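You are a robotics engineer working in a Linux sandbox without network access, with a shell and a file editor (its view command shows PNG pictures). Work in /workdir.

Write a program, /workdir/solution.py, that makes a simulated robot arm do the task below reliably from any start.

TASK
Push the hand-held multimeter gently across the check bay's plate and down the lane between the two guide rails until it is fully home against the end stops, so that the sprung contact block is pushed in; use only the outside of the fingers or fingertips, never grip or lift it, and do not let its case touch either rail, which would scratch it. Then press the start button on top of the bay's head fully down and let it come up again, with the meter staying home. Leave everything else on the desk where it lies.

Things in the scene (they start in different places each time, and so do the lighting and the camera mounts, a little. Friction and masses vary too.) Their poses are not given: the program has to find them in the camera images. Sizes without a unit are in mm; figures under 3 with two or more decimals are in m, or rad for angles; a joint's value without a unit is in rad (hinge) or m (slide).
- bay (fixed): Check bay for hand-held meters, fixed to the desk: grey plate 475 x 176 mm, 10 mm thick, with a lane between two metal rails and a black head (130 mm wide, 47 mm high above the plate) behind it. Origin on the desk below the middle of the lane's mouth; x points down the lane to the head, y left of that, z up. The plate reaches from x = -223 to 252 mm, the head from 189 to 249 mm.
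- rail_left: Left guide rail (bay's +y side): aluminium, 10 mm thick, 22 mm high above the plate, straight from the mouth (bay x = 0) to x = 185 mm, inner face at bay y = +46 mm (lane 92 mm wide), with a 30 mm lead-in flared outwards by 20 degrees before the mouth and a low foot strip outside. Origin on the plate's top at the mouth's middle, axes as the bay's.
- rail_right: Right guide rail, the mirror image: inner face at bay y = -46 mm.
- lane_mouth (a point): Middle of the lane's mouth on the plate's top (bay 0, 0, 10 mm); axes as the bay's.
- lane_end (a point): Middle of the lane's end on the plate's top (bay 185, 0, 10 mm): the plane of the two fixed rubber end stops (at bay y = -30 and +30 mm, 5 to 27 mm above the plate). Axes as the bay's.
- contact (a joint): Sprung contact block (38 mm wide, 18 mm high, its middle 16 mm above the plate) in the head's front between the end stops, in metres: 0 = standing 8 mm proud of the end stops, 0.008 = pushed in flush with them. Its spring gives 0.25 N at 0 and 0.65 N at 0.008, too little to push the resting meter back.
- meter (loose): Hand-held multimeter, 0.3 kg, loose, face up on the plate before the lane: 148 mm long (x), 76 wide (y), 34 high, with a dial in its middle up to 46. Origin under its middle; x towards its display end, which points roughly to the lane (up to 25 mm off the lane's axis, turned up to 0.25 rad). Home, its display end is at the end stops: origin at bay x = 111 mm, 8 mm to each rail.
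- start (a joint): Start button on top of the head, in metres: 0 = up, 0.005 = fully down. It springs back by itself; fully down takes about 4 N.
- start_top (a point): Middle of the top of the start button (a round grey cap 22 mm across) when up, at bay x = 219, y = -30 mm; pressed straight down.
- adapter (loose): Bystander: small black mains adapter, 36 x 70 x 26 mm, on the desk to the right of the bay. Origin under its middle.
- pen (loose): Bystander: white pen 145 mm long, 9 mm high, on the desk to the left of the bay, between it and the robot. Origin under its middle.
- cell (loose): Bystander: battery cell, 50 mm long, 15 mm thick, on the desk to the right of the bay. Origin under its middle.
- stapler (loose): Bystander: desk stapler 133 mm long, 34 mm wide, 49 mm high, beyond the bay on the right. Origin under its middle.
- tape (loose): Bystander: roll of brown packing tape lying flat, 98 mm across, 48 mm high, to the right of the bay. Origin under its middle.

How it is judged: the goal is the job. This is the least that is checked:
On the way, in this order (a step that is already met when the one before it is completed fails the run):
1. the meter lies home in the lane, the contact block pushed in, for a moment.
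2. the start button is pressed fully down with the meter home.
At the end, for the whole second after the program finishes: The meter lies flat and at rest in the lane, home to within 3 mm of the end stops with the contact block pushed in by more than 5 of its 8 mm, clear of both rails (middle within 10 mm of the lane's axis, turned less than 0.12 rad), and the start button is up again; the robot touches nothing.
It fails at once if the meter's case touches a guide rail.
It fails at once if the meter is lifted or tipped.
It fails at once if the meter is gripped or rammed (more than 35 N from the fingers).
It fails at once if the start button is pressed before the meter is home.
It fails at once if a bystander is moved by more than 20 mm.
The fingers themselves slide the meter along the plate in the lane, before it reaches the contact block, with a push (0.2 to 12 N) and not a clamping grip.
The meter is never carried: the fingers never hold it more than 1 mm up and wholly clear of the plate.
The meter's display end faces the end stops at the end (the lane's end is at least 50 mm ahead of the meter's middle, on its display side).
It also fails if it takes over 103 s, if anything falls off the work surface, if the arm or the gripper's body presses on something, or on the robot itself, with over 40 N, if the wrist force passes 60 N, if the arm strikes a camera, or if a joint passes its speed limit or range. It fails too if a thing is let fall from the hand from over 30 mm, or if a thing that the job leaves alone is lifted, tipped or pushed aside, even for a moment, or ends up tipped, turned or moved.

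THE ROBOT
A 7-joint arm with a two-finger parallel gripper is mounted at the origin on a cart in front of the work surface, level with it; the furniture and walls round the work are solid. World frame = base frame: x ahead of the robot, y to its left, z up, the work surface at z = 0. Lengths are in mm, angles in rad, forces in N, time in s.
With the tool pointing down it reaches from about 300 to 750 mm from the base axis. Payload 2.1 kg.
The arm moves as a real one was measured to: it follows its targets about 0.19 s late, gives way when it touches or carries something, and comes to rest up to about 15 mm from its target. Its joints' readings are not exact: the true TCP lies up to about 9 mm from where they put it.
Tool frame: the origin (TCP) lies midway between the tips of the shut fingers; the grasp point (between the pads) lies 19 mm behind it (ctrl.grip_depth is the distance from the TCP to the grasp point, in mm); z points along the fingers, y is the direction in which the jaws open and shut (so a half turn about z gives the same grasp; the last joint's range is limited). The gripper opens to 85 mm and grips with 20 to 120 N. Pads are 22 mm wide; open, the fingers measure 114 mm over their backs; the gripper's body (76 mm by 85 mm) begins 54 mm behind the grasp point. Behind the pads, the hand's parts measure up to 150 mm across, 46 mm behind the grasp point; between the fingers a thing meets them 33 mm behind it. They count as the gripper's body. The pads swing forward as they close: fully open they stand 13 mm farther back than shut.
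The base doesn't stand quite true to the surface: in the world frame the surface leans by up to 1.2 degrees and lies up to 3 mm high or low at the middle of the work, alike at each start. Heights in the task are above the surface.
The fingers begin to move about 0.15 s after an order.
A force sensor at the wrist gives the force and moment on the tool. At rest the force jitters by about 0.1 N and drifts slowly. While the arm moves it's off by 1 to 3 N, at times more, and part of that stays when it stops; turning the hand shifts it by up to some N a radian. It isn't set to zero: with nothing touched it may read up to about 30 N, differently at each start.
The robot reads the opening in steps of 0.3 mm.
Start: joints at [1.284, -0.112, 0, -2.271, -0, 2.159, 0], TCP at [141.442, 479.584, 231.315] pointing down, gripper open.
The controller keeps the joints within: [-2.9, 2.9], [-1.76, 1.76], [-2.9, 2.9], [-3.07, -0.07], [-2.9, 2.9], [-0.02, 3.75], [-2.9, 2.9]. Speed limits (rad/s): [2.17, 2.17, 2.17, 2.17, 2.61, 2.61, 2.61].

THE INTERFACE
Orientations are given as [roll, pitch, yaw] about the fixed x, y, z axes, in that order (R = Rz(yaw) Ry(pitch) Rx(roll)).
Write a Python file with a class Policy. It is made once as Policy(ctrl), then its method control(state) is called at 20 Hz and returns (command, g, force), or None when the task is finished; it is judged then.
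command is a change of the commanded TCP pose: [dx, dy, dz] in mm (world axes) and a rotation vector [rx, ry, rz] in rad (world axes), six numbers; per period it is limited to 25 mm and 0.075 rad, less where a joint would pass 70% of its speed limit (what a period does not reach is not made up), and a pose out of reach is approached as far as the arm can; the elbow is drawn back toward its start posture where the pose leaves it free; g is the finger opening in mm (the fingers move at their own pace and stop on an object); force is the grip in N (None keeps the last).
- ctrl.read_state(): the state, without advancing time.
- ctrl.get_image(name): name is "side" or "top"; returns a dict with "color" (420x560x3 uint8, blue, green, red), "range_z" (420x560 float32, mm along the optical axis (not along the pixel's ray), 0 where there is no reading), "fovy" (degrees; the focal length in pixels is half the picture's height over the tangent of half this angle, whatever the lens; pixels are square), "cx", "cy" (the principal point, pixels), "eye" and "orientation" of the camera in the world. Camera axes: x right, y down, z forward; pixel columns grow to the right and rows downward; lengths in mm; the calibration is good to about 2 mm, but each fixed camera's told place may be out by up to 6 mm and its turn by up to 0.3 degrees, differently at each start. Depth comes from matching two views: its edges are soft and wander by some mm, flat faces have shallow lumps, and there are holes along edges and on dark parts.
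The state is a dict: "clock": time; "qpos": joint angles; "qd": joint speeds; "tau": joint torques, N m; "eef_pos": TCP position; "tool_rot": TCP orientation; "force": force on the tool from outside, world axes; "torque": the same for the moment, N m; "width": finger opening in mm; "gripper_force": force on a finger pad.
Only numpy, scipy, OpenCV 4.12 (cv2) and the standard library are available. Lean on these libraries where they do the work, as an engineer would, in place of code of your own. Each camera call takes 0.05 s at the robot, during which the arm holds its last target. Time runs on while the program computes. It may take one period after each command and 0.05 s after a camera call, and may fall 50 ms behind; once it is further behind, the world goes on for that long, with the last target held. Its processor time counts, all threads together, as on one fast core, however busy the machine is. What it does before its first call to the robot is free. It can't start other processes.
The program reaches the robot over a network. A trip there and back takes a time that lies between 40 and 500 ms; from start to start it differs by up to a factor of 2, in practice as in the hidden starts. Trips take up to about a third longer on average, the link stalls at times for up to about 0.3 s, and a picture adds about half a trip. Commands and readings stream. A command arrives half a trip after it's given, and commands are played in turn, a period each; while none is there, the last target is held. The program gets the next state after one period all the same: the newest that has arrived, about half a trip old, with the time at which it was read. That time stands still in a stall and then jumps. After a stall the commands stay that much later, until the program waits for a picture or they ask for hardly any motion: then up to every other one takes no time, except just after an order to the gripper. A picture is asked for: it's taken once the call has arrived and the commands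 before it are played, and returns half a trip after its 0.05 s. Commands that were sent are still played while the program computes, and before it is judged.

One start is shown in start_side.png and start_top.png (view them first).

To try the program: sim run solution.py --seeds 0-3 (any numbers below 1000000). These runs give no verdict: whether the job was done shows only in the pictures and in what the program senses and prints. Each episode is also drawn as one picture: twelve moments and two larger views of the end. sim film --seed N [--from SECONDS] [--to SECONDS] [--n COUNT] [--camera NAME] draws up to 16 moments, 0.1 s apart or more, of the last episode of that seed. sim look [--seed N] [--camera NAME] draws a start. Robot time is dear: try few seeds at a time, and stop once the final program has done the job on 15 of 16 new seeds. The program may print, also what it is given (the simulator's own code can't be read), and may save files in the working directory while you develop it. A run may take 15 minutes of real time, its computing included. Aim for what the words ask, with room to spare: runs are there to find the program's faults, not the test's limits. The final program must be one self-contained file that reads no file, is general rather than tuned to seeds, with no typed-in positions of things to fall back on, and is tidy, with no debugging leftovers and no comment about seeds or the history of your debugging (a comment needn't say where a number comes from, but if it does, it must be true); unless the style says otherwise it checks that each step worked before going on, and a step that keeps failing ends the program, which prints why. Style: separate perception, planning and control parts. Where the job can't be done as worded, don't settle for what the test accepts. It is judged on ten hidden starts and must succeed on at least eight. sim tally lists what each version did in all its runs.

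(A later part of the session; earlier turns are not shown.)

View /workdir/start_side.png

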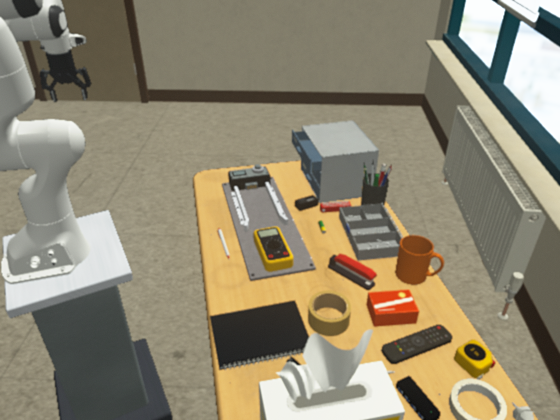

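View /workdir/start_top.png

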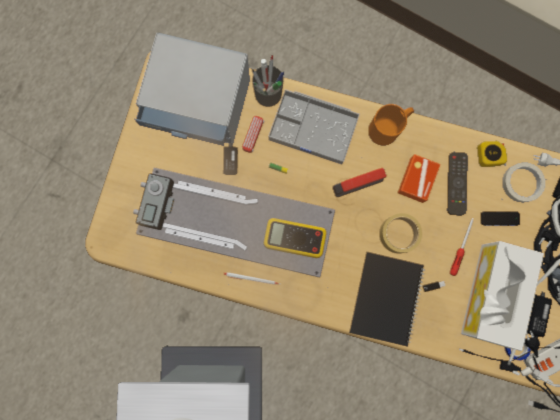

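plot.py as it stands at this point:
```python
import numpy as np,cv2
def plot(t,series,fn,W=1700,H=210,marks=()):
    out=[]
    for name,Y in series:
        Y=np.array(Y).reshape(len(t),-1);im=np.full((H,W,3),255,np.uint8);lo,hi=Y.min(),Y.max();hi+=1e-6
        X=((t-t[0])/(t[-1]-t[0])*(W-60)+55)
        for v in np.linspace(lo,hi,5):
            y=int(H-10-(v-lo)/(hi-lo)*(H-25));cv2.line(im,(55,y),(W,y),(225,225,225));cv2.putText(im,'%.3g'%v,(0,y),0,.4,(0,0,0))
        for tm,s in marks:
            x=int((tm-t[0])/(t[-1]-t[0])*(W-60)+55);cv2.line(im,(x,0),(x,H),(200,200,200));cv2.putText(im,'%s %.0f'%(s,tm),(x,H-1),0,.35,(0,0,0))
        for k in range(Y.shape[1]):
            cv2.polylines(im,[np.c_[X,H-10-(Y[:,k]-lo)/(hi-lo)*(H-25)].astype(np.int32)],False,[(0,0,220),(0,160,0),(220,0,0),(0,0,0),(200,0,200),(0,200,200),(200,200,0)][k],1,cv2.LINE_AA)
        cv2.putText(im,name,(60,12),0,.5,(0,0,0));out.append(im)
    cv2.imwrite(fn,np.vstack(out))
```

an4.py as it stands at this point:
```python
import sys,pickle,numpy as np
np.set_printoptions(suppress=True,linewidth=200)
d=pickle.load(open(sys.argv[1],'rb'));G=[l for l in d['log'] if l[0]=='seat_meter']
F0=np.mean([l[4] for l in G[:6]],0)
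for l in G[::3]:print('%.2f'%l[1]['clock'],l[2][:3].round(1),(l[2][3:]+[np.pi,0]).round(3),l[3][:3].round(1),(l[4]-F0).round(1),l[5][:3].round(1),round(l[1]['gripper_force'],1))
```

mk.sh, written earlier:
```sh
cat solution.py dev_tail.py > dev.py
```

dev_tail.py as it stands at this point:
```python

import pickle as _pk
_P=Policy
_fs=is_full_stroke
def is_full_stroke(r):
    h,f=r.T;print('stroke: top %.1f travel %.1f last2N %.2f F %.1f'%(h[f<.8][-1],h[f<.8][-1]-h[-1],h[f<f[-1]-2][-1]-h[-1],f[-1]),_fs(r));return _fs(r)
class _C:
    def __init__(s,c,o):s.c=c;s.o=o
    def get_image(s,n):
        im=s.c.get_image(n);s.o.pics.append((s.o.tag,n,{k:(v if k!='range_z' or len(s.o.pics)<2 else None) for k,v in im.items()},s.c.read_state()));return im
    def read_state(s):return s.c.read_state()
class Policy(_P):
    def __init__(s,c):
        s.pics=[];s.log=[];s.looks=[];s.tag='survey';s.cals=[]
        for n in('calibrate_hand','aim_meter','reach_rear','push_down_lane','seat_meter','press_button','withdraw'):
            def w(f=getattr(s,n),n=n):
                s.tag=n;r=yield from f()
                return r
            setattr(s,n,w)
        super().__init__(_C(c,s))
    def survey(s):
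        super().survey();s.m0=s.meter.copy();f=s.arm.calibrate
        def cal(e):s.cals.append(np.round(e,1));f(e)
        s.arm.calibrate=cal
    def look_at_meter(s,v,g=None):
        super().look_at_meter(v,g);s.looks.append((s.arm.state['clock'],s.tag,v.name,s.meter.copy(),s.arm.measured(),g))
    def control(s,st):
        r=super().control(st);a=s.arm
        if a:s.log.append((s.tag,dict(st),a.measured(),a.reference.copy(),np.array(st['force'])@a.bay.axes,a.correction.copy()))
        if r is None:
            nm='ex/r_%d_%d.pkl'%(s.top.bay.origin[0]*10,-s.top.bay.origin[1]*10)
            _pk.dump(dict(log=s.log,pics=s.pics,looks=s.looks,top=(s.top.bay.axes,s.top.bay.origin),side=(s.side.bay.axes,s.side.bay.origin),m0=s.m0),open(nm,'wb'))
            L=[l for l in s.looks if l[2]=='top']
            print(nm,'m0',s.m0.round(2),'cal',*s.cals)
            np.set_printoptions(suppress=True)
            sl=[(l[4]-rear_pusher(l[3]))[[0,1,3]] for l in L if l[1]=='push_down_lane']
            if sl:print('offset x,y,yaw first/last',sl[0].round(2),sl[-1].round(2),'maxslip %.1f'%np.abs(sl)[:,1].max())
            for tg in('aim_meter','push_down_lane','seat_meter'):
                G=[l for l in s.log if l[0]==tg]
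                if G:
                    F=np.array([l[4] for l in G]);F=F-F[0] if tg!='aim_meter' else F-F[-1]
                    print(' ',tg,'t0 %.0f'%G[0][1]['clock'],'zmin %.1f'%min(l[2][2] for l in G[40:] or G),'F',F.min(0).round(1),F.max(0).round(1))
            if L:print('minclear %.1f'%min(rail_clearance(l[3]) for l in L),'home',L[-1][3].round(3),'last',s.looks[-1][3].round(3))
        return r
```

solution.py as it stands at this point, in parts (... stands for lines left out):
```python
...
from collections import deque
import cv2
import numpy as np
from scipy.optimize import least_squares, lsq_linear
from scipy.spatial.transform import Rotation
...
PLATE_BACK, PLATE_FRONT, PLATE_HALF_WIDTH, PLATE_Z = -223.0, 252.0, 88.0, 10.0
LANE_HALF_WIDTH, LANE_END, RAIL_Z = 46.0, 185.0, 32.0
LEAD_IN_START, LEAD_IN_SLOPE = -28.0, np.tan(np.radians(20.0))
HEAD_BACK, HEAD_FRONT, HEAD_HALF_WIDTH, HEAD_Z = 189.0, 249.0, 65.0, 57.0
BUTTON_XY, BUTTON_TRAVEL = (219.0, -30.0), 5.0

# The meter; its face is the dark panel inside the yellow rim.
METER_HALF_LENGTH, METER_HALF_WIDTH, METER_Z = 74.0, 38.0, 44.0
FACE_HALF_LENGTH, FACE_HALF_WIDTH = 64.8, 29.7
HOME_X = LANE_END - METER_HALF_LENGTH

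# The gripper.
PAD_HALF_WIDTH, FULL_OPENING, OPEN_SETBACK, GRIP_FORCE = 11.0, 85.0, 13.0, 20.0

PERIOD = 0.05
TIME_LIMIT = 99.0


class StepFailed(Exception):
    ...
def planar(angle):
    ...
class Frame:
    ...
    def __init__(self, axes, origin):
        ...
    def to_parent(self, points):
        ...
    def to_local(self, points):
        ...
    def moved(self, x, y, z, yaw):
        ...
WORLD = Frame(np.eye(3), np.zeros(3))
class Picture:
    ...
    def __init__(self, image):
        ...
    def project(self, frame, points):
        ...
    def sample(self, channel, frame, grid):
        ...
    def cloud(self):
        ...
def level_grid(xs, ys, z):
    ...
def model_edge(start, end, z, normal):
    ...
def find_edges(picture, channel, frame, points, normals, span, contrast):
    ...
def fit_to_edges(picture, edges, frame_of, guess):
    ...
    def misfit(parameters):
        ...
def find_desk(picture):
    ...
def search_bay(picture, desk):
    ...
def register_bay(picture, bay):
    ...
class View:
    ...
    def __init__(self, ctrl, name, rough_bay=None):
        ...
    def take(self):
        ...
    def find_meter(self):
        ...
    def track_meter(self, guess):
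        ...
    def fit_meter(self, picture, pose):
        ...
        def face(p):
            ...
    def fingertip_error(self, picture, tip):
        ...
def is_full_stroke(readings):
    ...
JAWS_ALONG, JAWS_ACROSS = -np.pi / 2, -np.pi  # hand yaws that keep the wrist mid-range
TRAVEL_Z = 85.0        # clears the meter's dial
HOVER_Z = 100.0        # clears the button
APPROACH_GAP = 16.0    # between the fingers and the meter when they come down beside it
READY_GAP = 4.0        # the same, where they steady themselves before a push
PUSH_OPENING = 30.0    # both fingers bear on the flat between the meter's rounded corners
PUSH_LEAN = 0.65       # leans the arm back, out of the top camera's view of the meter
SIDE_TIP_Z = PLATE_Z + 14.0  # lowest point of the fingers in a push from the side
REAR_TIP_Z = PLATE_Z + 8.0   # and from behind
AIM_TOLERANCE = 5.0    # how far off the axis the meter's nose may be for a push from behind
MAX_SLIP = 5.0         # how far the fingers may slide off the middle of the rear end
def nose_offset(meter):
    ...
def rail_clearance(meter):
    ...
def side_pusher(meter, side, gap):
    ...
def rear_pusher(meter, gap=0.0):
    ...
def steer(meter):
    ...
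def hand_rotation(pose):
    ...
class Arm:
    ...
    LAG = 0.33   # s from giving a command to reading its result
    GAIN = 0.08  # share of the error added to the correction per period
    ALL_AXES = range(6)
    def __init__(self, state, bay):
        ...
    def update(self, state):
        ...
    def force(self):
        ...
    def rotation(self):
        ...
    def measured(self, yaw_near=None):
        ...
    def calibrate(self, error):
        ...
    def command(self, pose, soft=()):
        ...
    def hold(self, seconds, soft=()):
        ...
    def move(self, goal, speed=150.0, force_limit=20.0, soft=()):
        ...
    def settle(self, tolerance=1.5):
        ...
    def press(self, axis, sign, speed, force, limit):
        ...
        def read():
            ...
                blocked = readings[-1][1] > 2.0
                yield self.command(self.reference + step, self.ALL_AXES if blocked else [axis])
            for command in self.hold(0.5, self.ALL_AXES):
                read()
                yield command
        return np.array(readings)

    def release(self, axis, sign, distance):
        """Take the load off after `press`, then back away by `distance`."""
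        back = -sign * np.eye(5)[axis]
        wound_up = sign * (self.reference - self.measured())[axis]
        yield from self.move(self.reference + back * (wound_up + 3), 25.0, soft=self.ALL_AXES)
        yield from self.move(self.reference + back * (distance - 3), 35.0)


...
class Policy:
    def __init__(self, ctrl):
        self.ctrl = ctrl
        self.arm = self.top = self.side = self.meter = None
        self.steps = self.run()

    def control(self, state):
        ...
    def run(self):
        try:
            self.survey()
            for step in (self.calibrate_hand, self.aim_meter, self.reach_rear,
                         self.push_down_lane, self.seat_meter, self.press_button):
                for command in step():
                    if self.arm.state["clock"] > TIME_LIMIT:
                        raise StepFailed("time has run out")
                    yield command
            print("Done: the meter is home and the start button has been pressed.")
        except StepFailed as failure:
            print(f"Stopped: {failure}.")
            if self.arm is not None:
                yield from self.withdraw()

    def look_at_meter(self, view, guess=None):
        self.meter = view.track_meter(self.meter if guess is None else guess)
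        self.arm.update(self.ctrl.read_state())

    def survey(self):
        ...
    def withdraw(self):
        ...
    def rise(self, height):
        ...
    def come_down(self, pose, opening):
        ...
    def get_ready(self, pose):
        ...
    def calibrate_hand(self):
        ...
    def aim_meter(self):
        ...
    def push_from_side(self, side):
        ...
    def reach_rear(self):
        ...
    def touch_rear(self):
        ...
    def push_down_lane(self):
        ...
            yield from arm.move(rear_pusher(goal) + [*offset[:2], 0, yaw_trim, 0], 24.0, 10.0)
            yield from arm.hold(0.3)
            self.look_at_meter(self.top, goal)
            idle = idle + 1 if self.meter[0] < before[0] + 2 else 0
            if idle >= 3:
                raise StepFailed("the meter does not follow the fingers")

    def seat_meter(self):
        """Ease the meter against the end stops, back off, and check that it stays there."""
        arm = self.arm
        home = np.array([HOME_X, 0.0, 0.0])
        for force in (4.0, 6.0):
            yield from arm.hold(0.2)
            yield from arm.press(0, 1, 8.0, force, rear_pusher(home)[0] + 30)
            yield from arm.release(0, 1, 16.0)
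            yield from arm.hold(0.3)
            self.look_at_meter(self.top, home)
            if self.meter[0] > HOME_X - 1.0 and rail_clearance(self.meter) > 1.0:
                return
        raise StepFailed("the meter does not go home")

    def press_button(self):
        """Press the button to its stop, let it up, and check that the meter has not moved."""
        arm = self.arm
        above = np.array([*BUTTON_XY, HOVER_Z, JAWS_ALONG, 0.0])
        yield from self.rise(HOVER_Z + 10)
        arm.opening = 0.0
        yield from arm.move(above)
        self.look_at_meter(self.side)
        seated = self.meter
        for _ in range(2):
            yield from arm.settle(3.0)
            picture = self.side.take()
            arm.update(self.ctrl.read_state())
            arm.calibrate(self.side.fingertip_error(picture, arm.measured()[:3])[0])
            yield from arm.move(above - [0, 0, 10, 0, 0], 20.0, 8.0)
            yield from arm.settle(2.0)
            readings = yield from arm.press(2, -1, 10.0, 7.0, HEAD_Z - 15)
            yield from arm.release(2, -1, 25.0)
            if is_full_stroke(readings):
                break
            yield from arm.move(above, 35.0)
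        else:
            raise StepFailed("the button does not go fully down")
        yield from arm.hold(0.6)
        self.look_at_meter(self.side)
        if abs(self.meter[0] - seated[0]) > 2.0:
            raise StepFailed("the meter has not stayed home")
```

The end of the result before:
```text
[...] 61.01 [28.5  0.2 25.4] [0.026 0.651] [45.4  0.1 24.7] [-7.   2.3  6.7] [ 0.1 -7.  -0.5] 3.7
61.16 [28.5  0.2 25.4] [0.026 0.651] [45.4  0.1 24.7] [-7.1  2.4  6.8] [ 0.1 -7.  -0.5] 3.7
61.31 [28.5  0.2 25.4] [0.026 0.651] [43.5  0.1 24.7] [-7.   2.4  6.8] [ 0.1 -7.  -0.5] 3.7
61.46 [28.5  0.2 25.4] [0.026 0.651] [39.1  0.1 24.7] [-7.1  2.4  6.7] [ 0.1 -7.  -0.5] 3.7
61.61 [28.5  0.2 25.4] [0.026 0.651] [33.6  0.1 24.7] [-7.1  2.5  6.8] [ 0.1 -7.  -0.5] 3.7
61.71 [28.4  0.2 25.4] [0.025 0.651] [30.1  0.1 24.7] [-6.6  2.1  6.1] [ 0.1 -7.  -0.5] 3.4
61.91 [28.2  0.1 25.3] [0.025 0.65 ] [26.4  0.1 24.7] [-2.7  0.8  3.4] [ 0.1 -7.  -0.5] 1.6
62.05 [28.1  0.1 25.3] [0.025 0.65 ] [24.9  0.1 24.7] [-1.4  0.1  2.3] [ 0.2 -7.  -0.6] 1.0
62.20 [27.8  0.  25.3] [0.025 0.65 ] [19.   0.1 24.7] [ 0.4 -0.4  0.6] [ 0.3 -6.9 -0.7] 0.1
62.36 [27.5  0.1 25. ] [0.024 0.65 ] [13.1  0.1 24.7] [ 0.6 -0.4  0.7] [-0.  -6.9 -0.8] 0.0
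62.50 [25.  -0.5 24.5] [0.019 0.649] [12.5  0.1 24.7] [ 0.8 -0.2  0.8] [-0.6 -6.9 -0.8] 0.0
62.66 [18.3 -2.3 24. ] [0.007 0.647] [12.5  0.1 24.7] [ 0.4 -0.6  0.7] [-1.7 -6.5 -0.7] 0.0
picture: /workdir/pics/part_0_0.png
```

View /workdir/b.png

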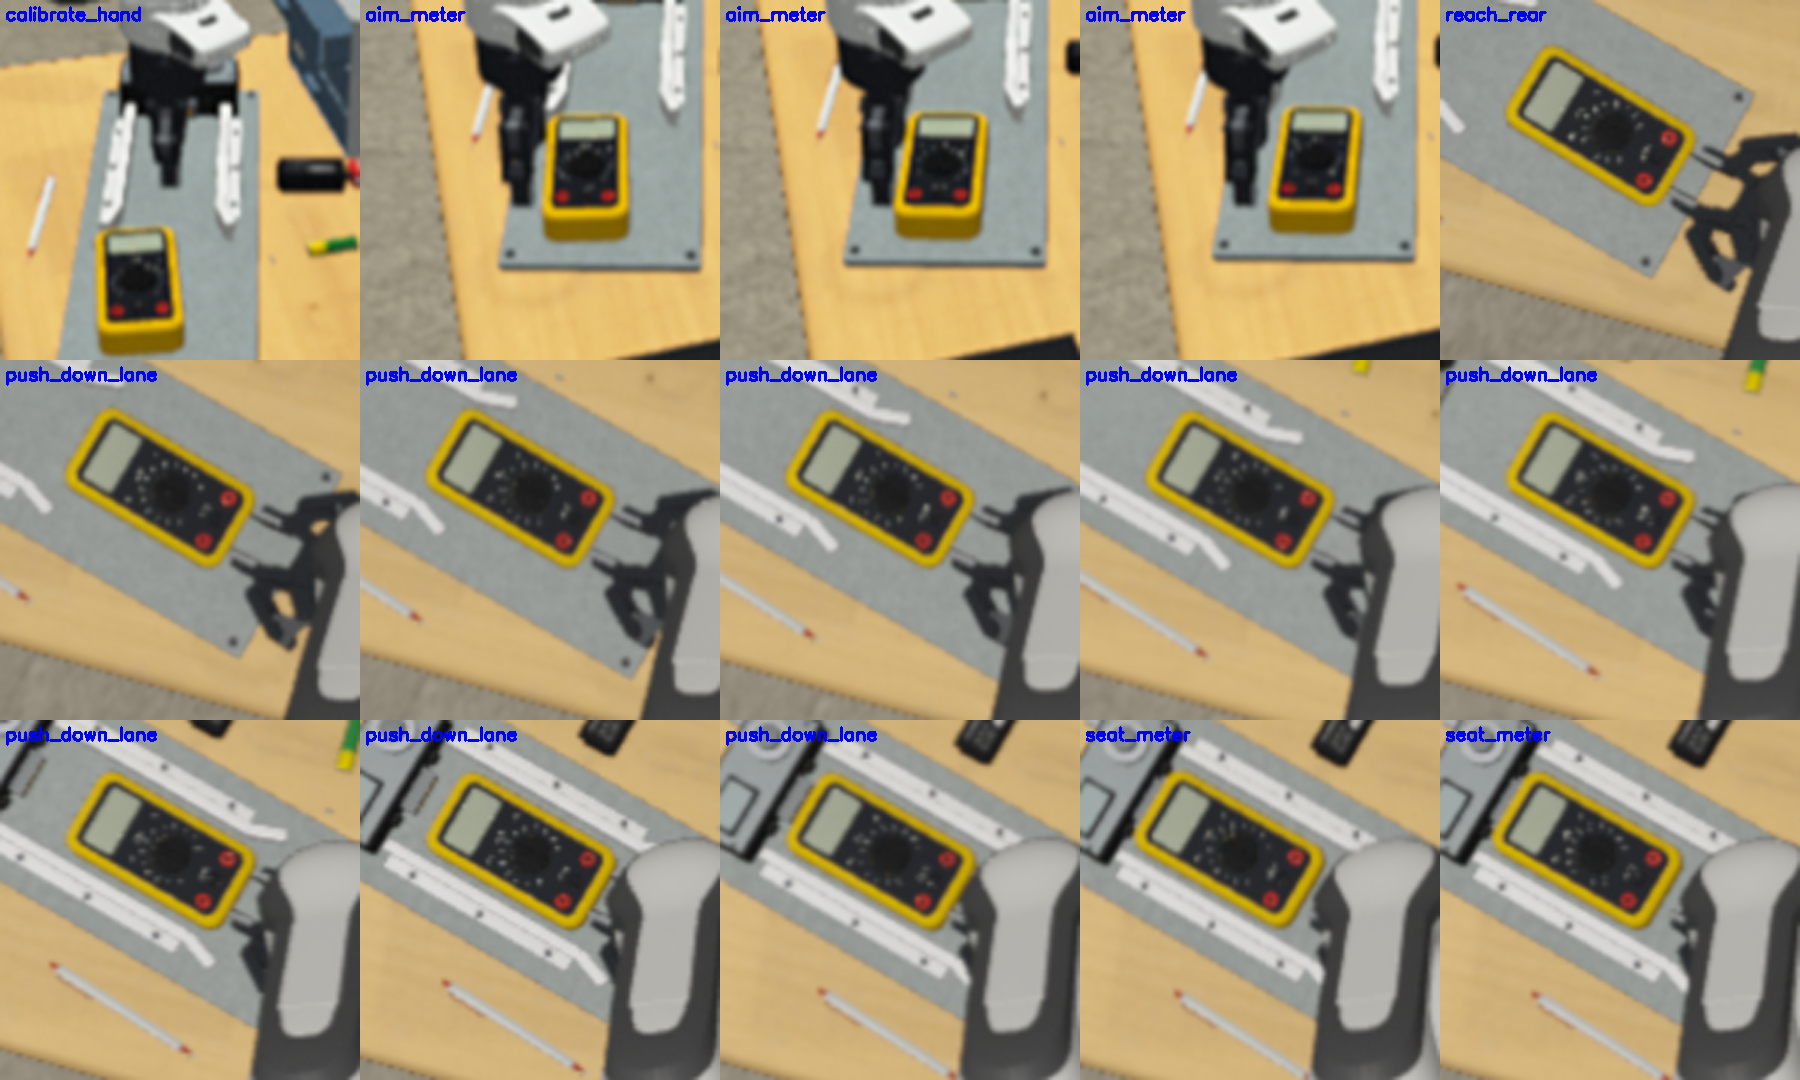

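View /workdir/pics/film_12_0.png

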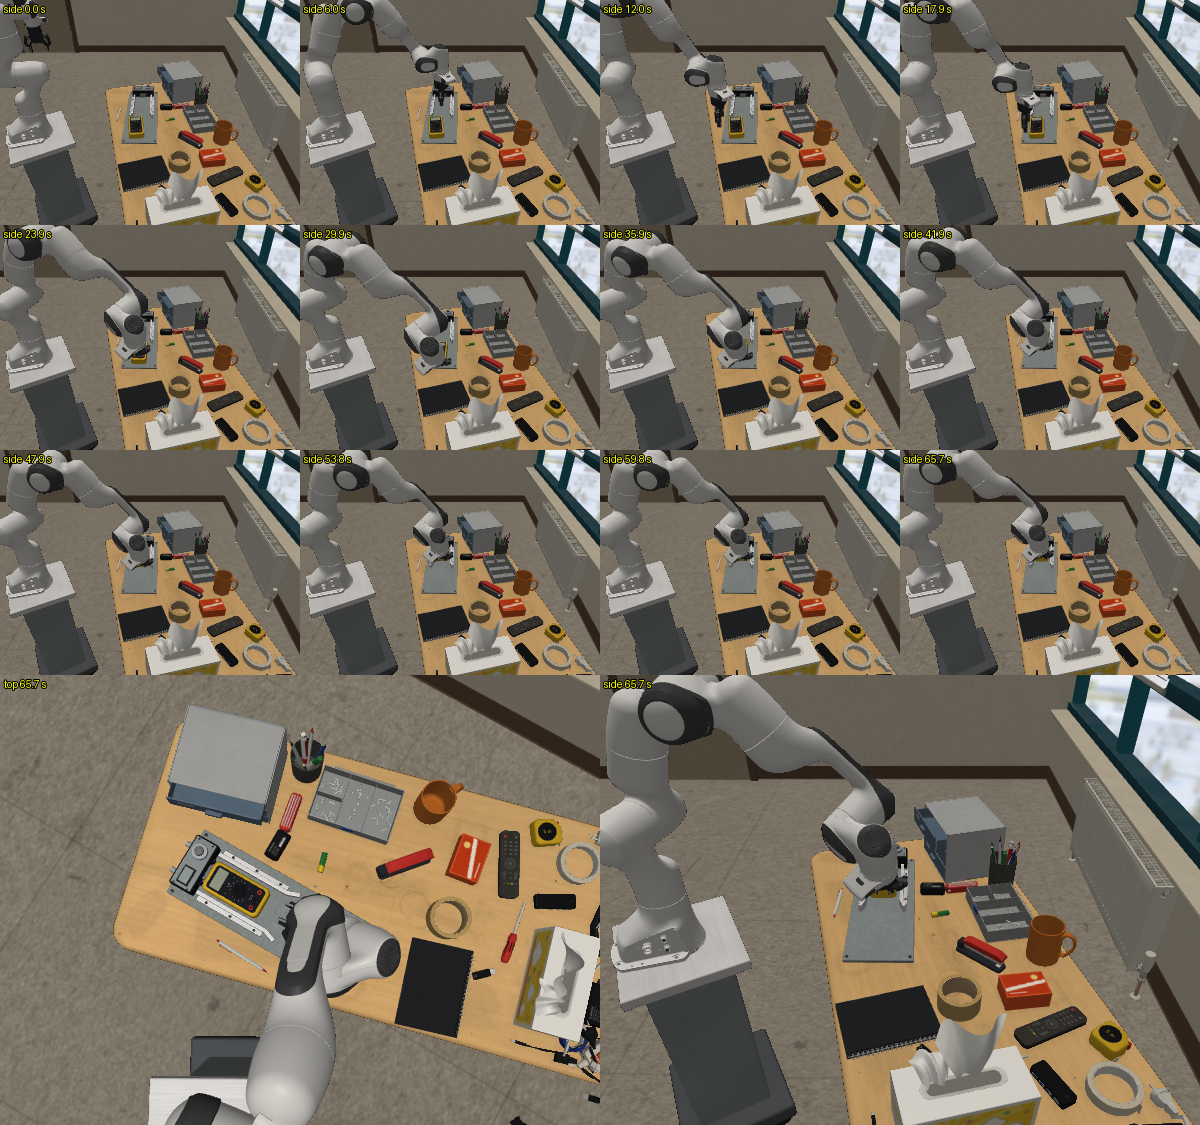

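```bash
cd /workdir; cat > an5.py <<'E'
import glob,pickle,numpy as np
from plot import plot
np.set_printoptions(suppress=True,linewidth=200)
import cv2;ims=[]
for f in sorted(glob.glob('ex/r_*')):
    d=pickle.load(open(f,'rb'));log=d['log']
    G=[l for l in log if l[0] in('push','push_down_lane')][60:];g=np.array([l[1]['gripper_force'] for l in G]);x=np.array([l[2][0] for l in G]);v=np.gradient(x)*20
    F=np.array([l[4][0] for l in G]);R=[l for l in log if l[0]=='reach_rear'];
    print(f,'2*pad: moving',(2*np.percentile(g[v>10],[10,50,90])).round(2),'slow',(2*np.percentile(g[v<4],[10,50,90])).round(2))
    G=G[-60:]+[l for l in log if l[0]=='seat_meter'];t=np.arange(len(G))*.05
    plot(t,[(f,np.c_[[min(2*l[1]['gripper_force'],2.5) for l in G],[np.clip((l[2][0]-5)/10,0,2.5) for l in G]])],'c.png');ims.append(cv2.imread('c.png'))
cv2.imwrite('c.png',np.vstack(ims))
E
python3 an5.py
```

View /workdir/c.png

View /workdir/pics/part_0_0.png

```text
ex/r_5044_1362.pkl 2*pad: moving [0.56 0.81 1.05] slow [0.55 0.74 1.02]
ex/r_5187_1245.pkl 2*pad: moving [0.56 0.65 0.77] slow [0.5  0.62 0.74]
ex/r_5225_664.pkl 2*pad: moving [0.63 0.72 0.83] slow [0.65 0.7  0.78]
ex/r_5301_1351.pkl 2*pad: moving [0.54 0.7  0.83] slow [0.52 0.66 0.82]
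ex/r_5361_1281.pkl 2*pad: moving [0.42 0.53 0.63] slow [0.39 0.52 0.67]
ex/r_5415_850.pkl 2*pad: moving [0.57 0.67 0.83] slow [0.5  0.65 0.74]
```

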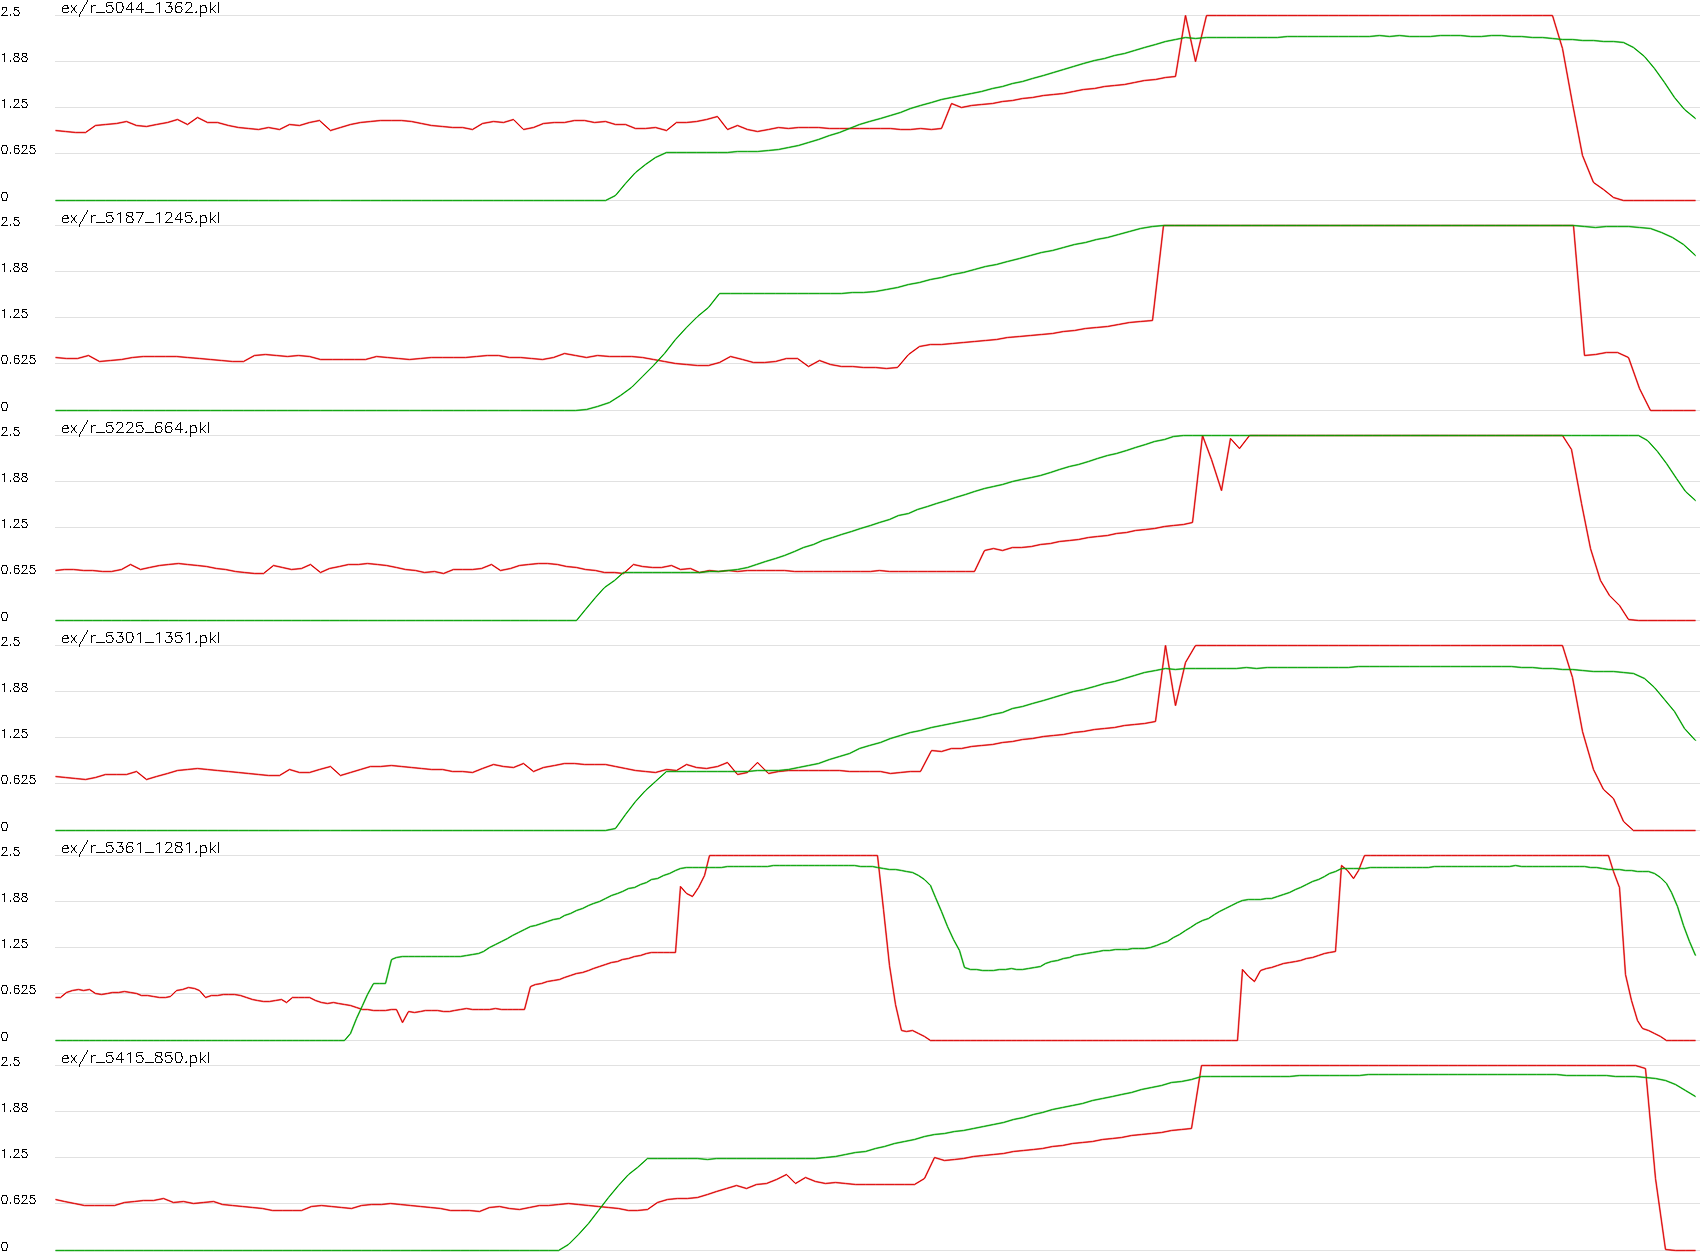

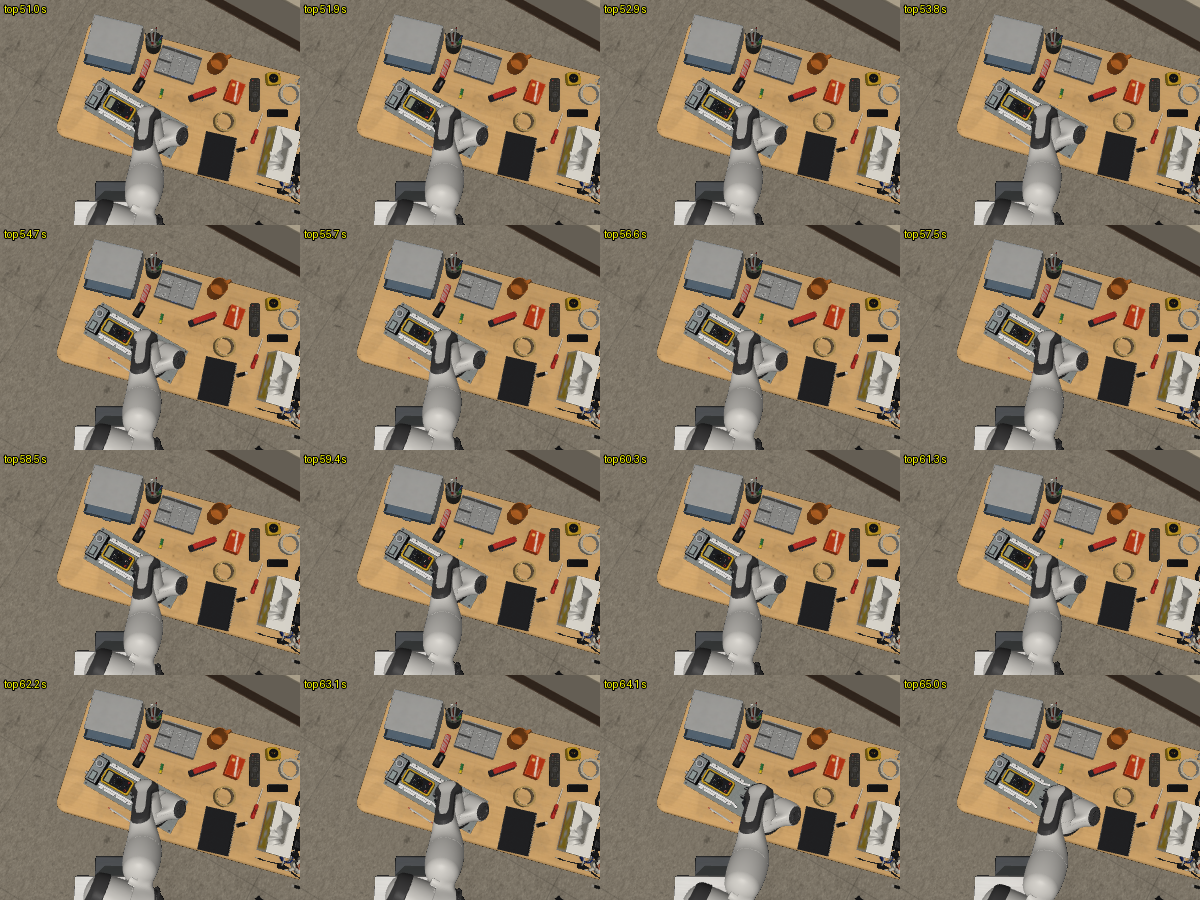

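```bash
cd /workdir; python3 - <<'E'
s=open('solution.py').read()
def rep(a,b):
    global s
    assert s.count(a)==1,a
    s=s.replace(a,b)
def between(a,b,new):
    global s
    i=s.index(a);j=s.index(b,i) if b else len(s);s=s[:i]+new+s[j:]
between("    def release(self","\n\n# -----",'''    def unload(self, axis):
        """Take back the part of a `press` that the arm gave way to."""
        pose = self.reference.copy()
        pose[axis] = self.measured()[axis]
        yield from self.move(pose, 25.0, soft=self.ALL_AXES)

    def ease_back(self, axis, sign, speed, distance):
        """Creep back from a `press` until the hand has really moved by `distance`."""
        start = self.measured()[axis]
        step = np.eye(5)[axis] * sign * speed * PERIOD
        while sign * (start - self.measured()[axis]) < distance:
            if sign * (start - self.reference[axis]) > distance + 20:
                raise StepFailed("the hand does not come away")
            yield self.command(self.reference - step, self.ALL_AXES)
''')
between("    def seat_meter","    def press_button",'''    def seat_meter(self):
        """Press the meter against the end stops, let go, and check that it stays there.

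        On a slippery plate the contact spring can outdo the meter's friction. Letting go
        very slowly keeps it from throwing the meter back beyond their balance.
        """
        arm = self.arm
        home = np.array([HOME_X, 0.0, 0.0])
        for speed in (2.0, 1.2):
            yield from arm.hold(0.2)
            yield from arm.press(0, 1, 8.0, 4.0, rear_pusher(home)[0] + 30)
            self.look_at_meter(self.top, home)
            on_stops = self.meter[0]
            if on_stops < HOME_X - 1.5 or rail_clearance(self.meter) < 1.0:
                raise StepFailed("the meter is blocked short of the end stops")
            yield from arm.unload(0)
            yield from arm.ease_back(0, 1, speed, HOME_TOLERANCE + 0.5)
            yield from arm.move(arm.reference - [10, 0, 0, 0, 0], 30.0)
            yield from arm.hold(0.2)
            self.look_at_meter(self.top)
            self.spring_back = on_stops - self.meter[0]
            if self.spring_back < HOME_TOLERANCE + STOP_GIVE:
                return
        raise StepFailed(f"the contact spring pushes the meter {self.spring_back:.1f} mm back out")

''')
rep("HOME_X = LANE_END - METER_HALF_LENGTH\n","HOME_X = LANE_END - METER_HALF_LENGTH\nHOME_TOLERANCE = 3.0\nSTOP_GIVE = 0.3  # how far the rubber stops yield while the meter is pressed against them\n")
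rep("""            yield from arm.release(2, -1, 25.0)
            if is_full_stroke(readings):
                break
            yield from arm.move(above, 35.0)
""","""            yield from arm.unload(2)
            yield from arm.move(above, 30.0)
            if is_full_stroke(readings):
                break
""")
rep("""        if abs(self.meter[0] - seated[0]) > 2.0:
            raise StepFailed("the meter has not stayed home")
""","""        self.spring_back += seated[0] - self.meter[0]
        if self.spring_back > HOME_TOLERANCE + STOP_GIVE:
            raise StepFailed(f"the meter has crept {self.spring_back:.1f} mm from the end stops")
""")
rep("""        self.steps = self.run()
""","""        self.least_clearance, self.spring_back = np.inf, None
        self.steps = self.run()
""")
rep("""            print("Done: the meter is home and the start button has been pressed.")
""","""            print(f"Done: button pressed, meter home to {self.spring_back:.1f} mm, "
                  f"seen no nearer than {self.least_clearance:.1f} mm to a rail.")
""")
rep("""else guess)
""","""else guess)
        self.least_clearance = min(self.least_clearance, rail_clearance(self.meter))
""")
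open('solution.py','w').write(s)
d=open('dev_tail.py').read()
d=d.replace("            if L:print(","""            print('  friction %.2f'%np.median([2*l[1]['gripper_force'] for l in s.log if l[0]=='push_down_lane'] or [0]),'end x',[round(float(l[3][0]),2) for l in s.looks if l[1] in('seat_meter','press_button')])
            if L:print(""")
open('dev_tail.py','w').write(d)
E
sh mk.sh; sim run dev.py --seeds 0; python3 an4.py ex/r_5361_1281.pkl | tail -55
```

```text
seed 0: ran (75.25 s, 0.62 s of it while the program computed)
  peaks (forces smoothed over 0.04 s; joint_speed as a share of its limit): {'wrist_N': 9.71, 'joint_speed': 0.28}
  printed:
    stroke: top 81.0 travel 5.0 last2N 0.11 F 9.2 True
    Done: button pressed, meter home to 3.2 mm, seen no nearer than 5.4 mm to a rail.
    ex/r_5361_1281.pkl m0 [-1.2383e+02  2.0430e+01  1.2000e-01] cal [  3.3   2.8 -10.6] [ 1.3 -1.4  2.2]
    offset x,y,yaw first/last [-2.37  0.19  0.02] [-1.53 -0.51  0.02] maxslip 0.5
      aim_meter t0 8 zmin 7.5 F [-1.6 -0.6 -1.5] [1.8 2.6 7.8]
      push_down_lane t0 33 zmin 21.9 F [-1.  -0.9 -2. ] [0.6 0.3 0.2]
      seat_meter t0 51 zmin 23.6 F [-5.7 -0.6 -0.6] [1.  2.  3.3]
      friction 0.53 end x [112.38, 109.18, 109.17, 109.2]
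    minclear 5.4 home [109.179   1.301   0.001] last [109.195   1.639   0.002]
seed 0 drawn, picture: /workdir/pics/film_14_0.png
1 run
50.98 [17.8  0.9 25.2] [0.018 0.648] [17.  -0.3 24.7] [ 0.2 -0.2  0. ] [ 2.8 -2.3  4.1] 0.2
51.42 [17.8  0.9 25.2] [0.018 0.648] [17.  -0.3 24.7] [-0.1  0.1 -0. ] [ 2.6 -2.6  4. ] 0.2
51.58 [17.8  0.9 25.2] [0.018 0.648] [18.2 -0.3 24.7] [0.  0.  0.1] [ 2.6 -2.8  3.9] 0.2
51.73 [17.8  0.9 25.2] [0.017 0.648] [19.4 -0.3 24.7] [-0. -0. -0.] [ 2.6 -3.1  3.8] 0.2
51.88 [18.1  0.9 25.3] [0.017 0.649] [20.6 -0.3 24.7] [-0.2 -0.  -0.1] [ 2.6 -3.4  3.6] 0.2
52.02 [18.9  1.  25.4] [0.016 0.649] [21.8 -0.3 24.7] [-0.4 -0.1 -0.2] [ 2.6 -3.6  3.5] 0.2
52.18 [20.2  1.1 25.4] [0.017 0.65 ] [23.  -0.3 24.7] [-0.3 -0.1 -0.6] [ 2.6 -3.9  3.3] 0.3
52.33 [21.   1.  25.4] [0.018 0.649] [24.2 -0.3 24.7] [-0.5 -0.2 -0.1] [ 2.6 -4.2  3.1] 0.4
52.48 [21.8  0.9 25.4] [0.018 0.649] [25.4 -0.3 24.7] [-0.8 -0.5  0. ] [ 2.6 -4.5  3. ] 0.4
52.63 [22.8  1.  25.4] [0.019 0.649] [26.6 -0.3 24.7] [-0.6 -0.5  0.1] [ 2.6 -4.8  2.8] 0.4
52.78 [23.8  1.  25.4] [0.019 0.648] [27.8 -0.3 24.7] [-0.4 -0.7  0. ] [ 2.6 -5.1  2.6] 0.5
52.93 [24.8  1.1 25.4] [0.018 0.648] [29.  -0.3 24.7] [-0.7 -0.6  0.6] [ 2.6 -5.4  2.5] 0.5
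53.08 [25.7  1.2 25.4] [0.018 0.648] [30.2 -0.3 24.7] [-0.5 -0.3  0.8] [ 2.6 -5.7  2.3] 0.5
53.23 [26.6  1.2 25.4] [0.018 0.648] [31.4 -0.3 24.7] [-0.6 -0.5  0.9] [ 2.6 -6.1  2.1] 0.6
53.38 [27.6  1.3 25.4] [0.017 0.647] [32.6 -0.3 24.7] [-0.6 -0.1  0.6] [ 2.6 -6.4  2. ] 0.6
53.52 [28.2  1.1 25.4] [0.018 0.647] [33.8 -0.3 24.7] [-1.5 -0.2  1.4] [ 2.6 -6.8  1.8] 1.0
53.67 [28.3  1.  25.4] [0.018 0.646] [35.  -0.3 24.7] [-1.7 -0.2  0.9] [ 2.6 -7.1  1.6] 1.1
53.83 [28.4  0.8 25.4] [0.018 0.646] [36.2 -0.3 24.7] [-2.8  0.5  1.2] [ 2.6 -7.2  1.5] 1.5
53.98 [28.4  0.8 25.4] [0.018 0.646] [37.4 -0.3 24.7] [-3.3  0.6  1.5] [ 2.6 -7.2  1.5] 1.8
54.13 [28.5  0.8 25.4] [0.018 0.645] [38.6 -0.3 24.7] [-4.   0.8  2. ] [ 2.6 -7.2  1.5] 2.1
54.27 [28.5  0.8 25.4] [0.018 0.645] [39.  -0.3 24.7] [-4.6  1.1  2.6] [ 2.6 -7.2  1.5] 2.4
54.43 [28.6  0.7 25.4] [0.018 0.645] [39.  -0.3 24.7] [-5.2  1.7  3.4] [ 2.6 -7.2  1.5] 2.9
54.58 [28.6  0.8 25.4] [0.018 0.645] [39.  -0.3 24.7] [-5.4  1.8  3.3] [ 2.6 -7.2  1.5] 2.9
54.73 [28.6  0.7 25.4] [0.018 0.645] [38.7 -0.3 24.7] [-5.3  1.8  3.3] [ 2.6 -7.2  1.5] 2.9
55.12 [28.6  0.7 25.4] [0.018 0.645] [34.7 -0.3 24.7] [-5.5  1.8  3.3] [ 2.6 -7.2  1.5] 2.9
55.27 [28.6  0.7 25.4] [0.018 0.645] [29.9 -0.3 24.7] [-5.3  1.7  3.3] [ 2.6 -7.2  1.5] 2.8
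55.42 [28.4  0.7 25.3] [0.017 0.645] [28.5 -0.3 24.7] [-3.   1.3  3.2] [ 2.6 -7.2  1.5] 1.7
55.56 [28.2  0.6 25.3] [0.017 0.645] [28.2 -0.3 24.7] [-1.1  0.6  1.8] [ 2.6 -7.2  1.5] 0.8
55.72 [28.1  0.6 25.3] [0.017 0.645] [27.9 -0.3 24.7] [-0.7  0.5  1.7] [ 2.6 -7.2  1.5] 0.6
55.87 [28.1  0.6 25.3] [0.017 0.645] [27.6 -0.3 24.7] [-0.5  0.5  1.6] [ 2.6 -7.2  1.5] 0.5
56.02 [28.1  0.6 25.3] [0.017 0.645] [27.3 -0.3 24.7] [-0.5  0.5  1.4] [ 2.6 -7.2  1.5] 0.5
56.17 [28.1  0.6 25.3] [0.016 0.645] [27.  -0.3 24.7] [-0.3  0.3  1.1] [ 2.6 -7.2  1.5] 0.4
56.32 [28.1  0.5 25.3] [0.016 0.645] [26.7 -0.3 24.7] [-0.1  0.3  0.8] [ 2.6 -7.2  1.5] 0.3
56.47 [28.   0.5 25.3] [0.016 0.645] [26.4 -0.3 24.7] [-0.1  0.1  0.7] [ 2.6 -7.2  1.5] 0.2
56.62 [28.   0.5 25.3] [0.016 0.645] [26.1 -0.3 24.7] [ 0.3 -0.1  0.6] [ 2.6 -7.2  1.5] 0.1
56.77 [27.9  0.5 25.3] [0.016 0.645] [25.8 -0.3 24.7] [ 0.2 -0.1  0.7] [ 2.6 -7.2  1.5] 0.1
56.92 [27.7  0.4 25.3] [0.015 0.645] [25.5 -0.3 24.7] [ 0.2 -0.1  0.7] [ 2.6 -7.2  1.5] 0.1
57.07 [27.5  0.4 25.2] [0.015 0.645] [25.2 -0.3 24.7] [0.3 0.3 0.8] [ 2.6 -7.2  1.5] 0.1
57.22 [27.1  0.3 25.1] [0.014 0.644] [24.9 -0.3 24.7] [0.2 0.  0.7] [ 2.6 -7.2  1.5] 0.0
57.37 [26.9  0.3 25.1] [0.014 0.644] [24.6 -0.3 24.7] [0.2 0.1 0.7] [ 2.6 -7.2  1.5] 0.0
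57.51 [26.7  0.2 25.1] [0.014 0.644] [24.3 -0.3 24.7] [ 0.4 -0.1  0.8] [ 2.6 -7.2  1.5] 0.0
57.66 [26.5  0.2 25. ] [0.013 0.644] [24.  -0.3 24.7] [0.2 0.  0.7] [ 2.6 -7.2  1.5] 0.0
57.82 [26.2  0.1 25. ] [0.013 0.644] [23.7 -0.3 24.7] [ 0.4 -0.2  0.8] [ 2.6 -7.2  1.5] 0.0
57.96 [25.9  0.  24.9] [0.013 0.643] [23.4 -0.3 24.7] [ 0.5 -0.   0.4] [ 2.6 -7.2  1.5] 0.0
58.12 [25.7  0.  24.9] [0.012 0.643] [23.1 -0.3 24.7] [ 0.6 -0.   0.7] [ 2.6 -7.2  1.5] 0.0
58.27 [25.4 -0.  24.8] [0.012 0.643] [22.8 -0.3 24.7] [0.6 0.1 0.7] [ 2.6 -7.2  1.5] 0.0
58.42 [25.2 -0.1 24.8] [0.011 0.643] [22.5 -0.3 24.7] [ 0.7 -0.   0.7] [ 2.6 -7.2  1.5] 0.0
58.57 [25.  -0.2 24.7] [0.011 0.643] [22.2 -0.3 24.7] [ 0.7 -0.1  0.6] [ 2.6 -7.2  1.5] 0.0
58.72 [24.7 -0.3 24.7] [0.011 0.643] [20.1 -0.3 24.7] [0.7 0.1 0.5] [ 2.3 -7.2  1.5] 0.0
58.87 [24.5 -0.2 24.6] [0.01  0.642] [14.  -0.3 24.7] [1.  0.  0.4] [ 1.8 -7.2  1.5] 0.0
59.01 [23.5 -0.5 24.5] [0.009 0.642] [12.1 -0.3 24.7] [1.  0.1 0.8] [ 1.4 -7.2  1.5] 0.0
59.17 [18.9 -1.6 23.6] [0.002 0.638] [12.1 -0.3 24.7] [ 0.6 -0.3  0.6] [ 0.7 -7.   1.7] 0.0
```

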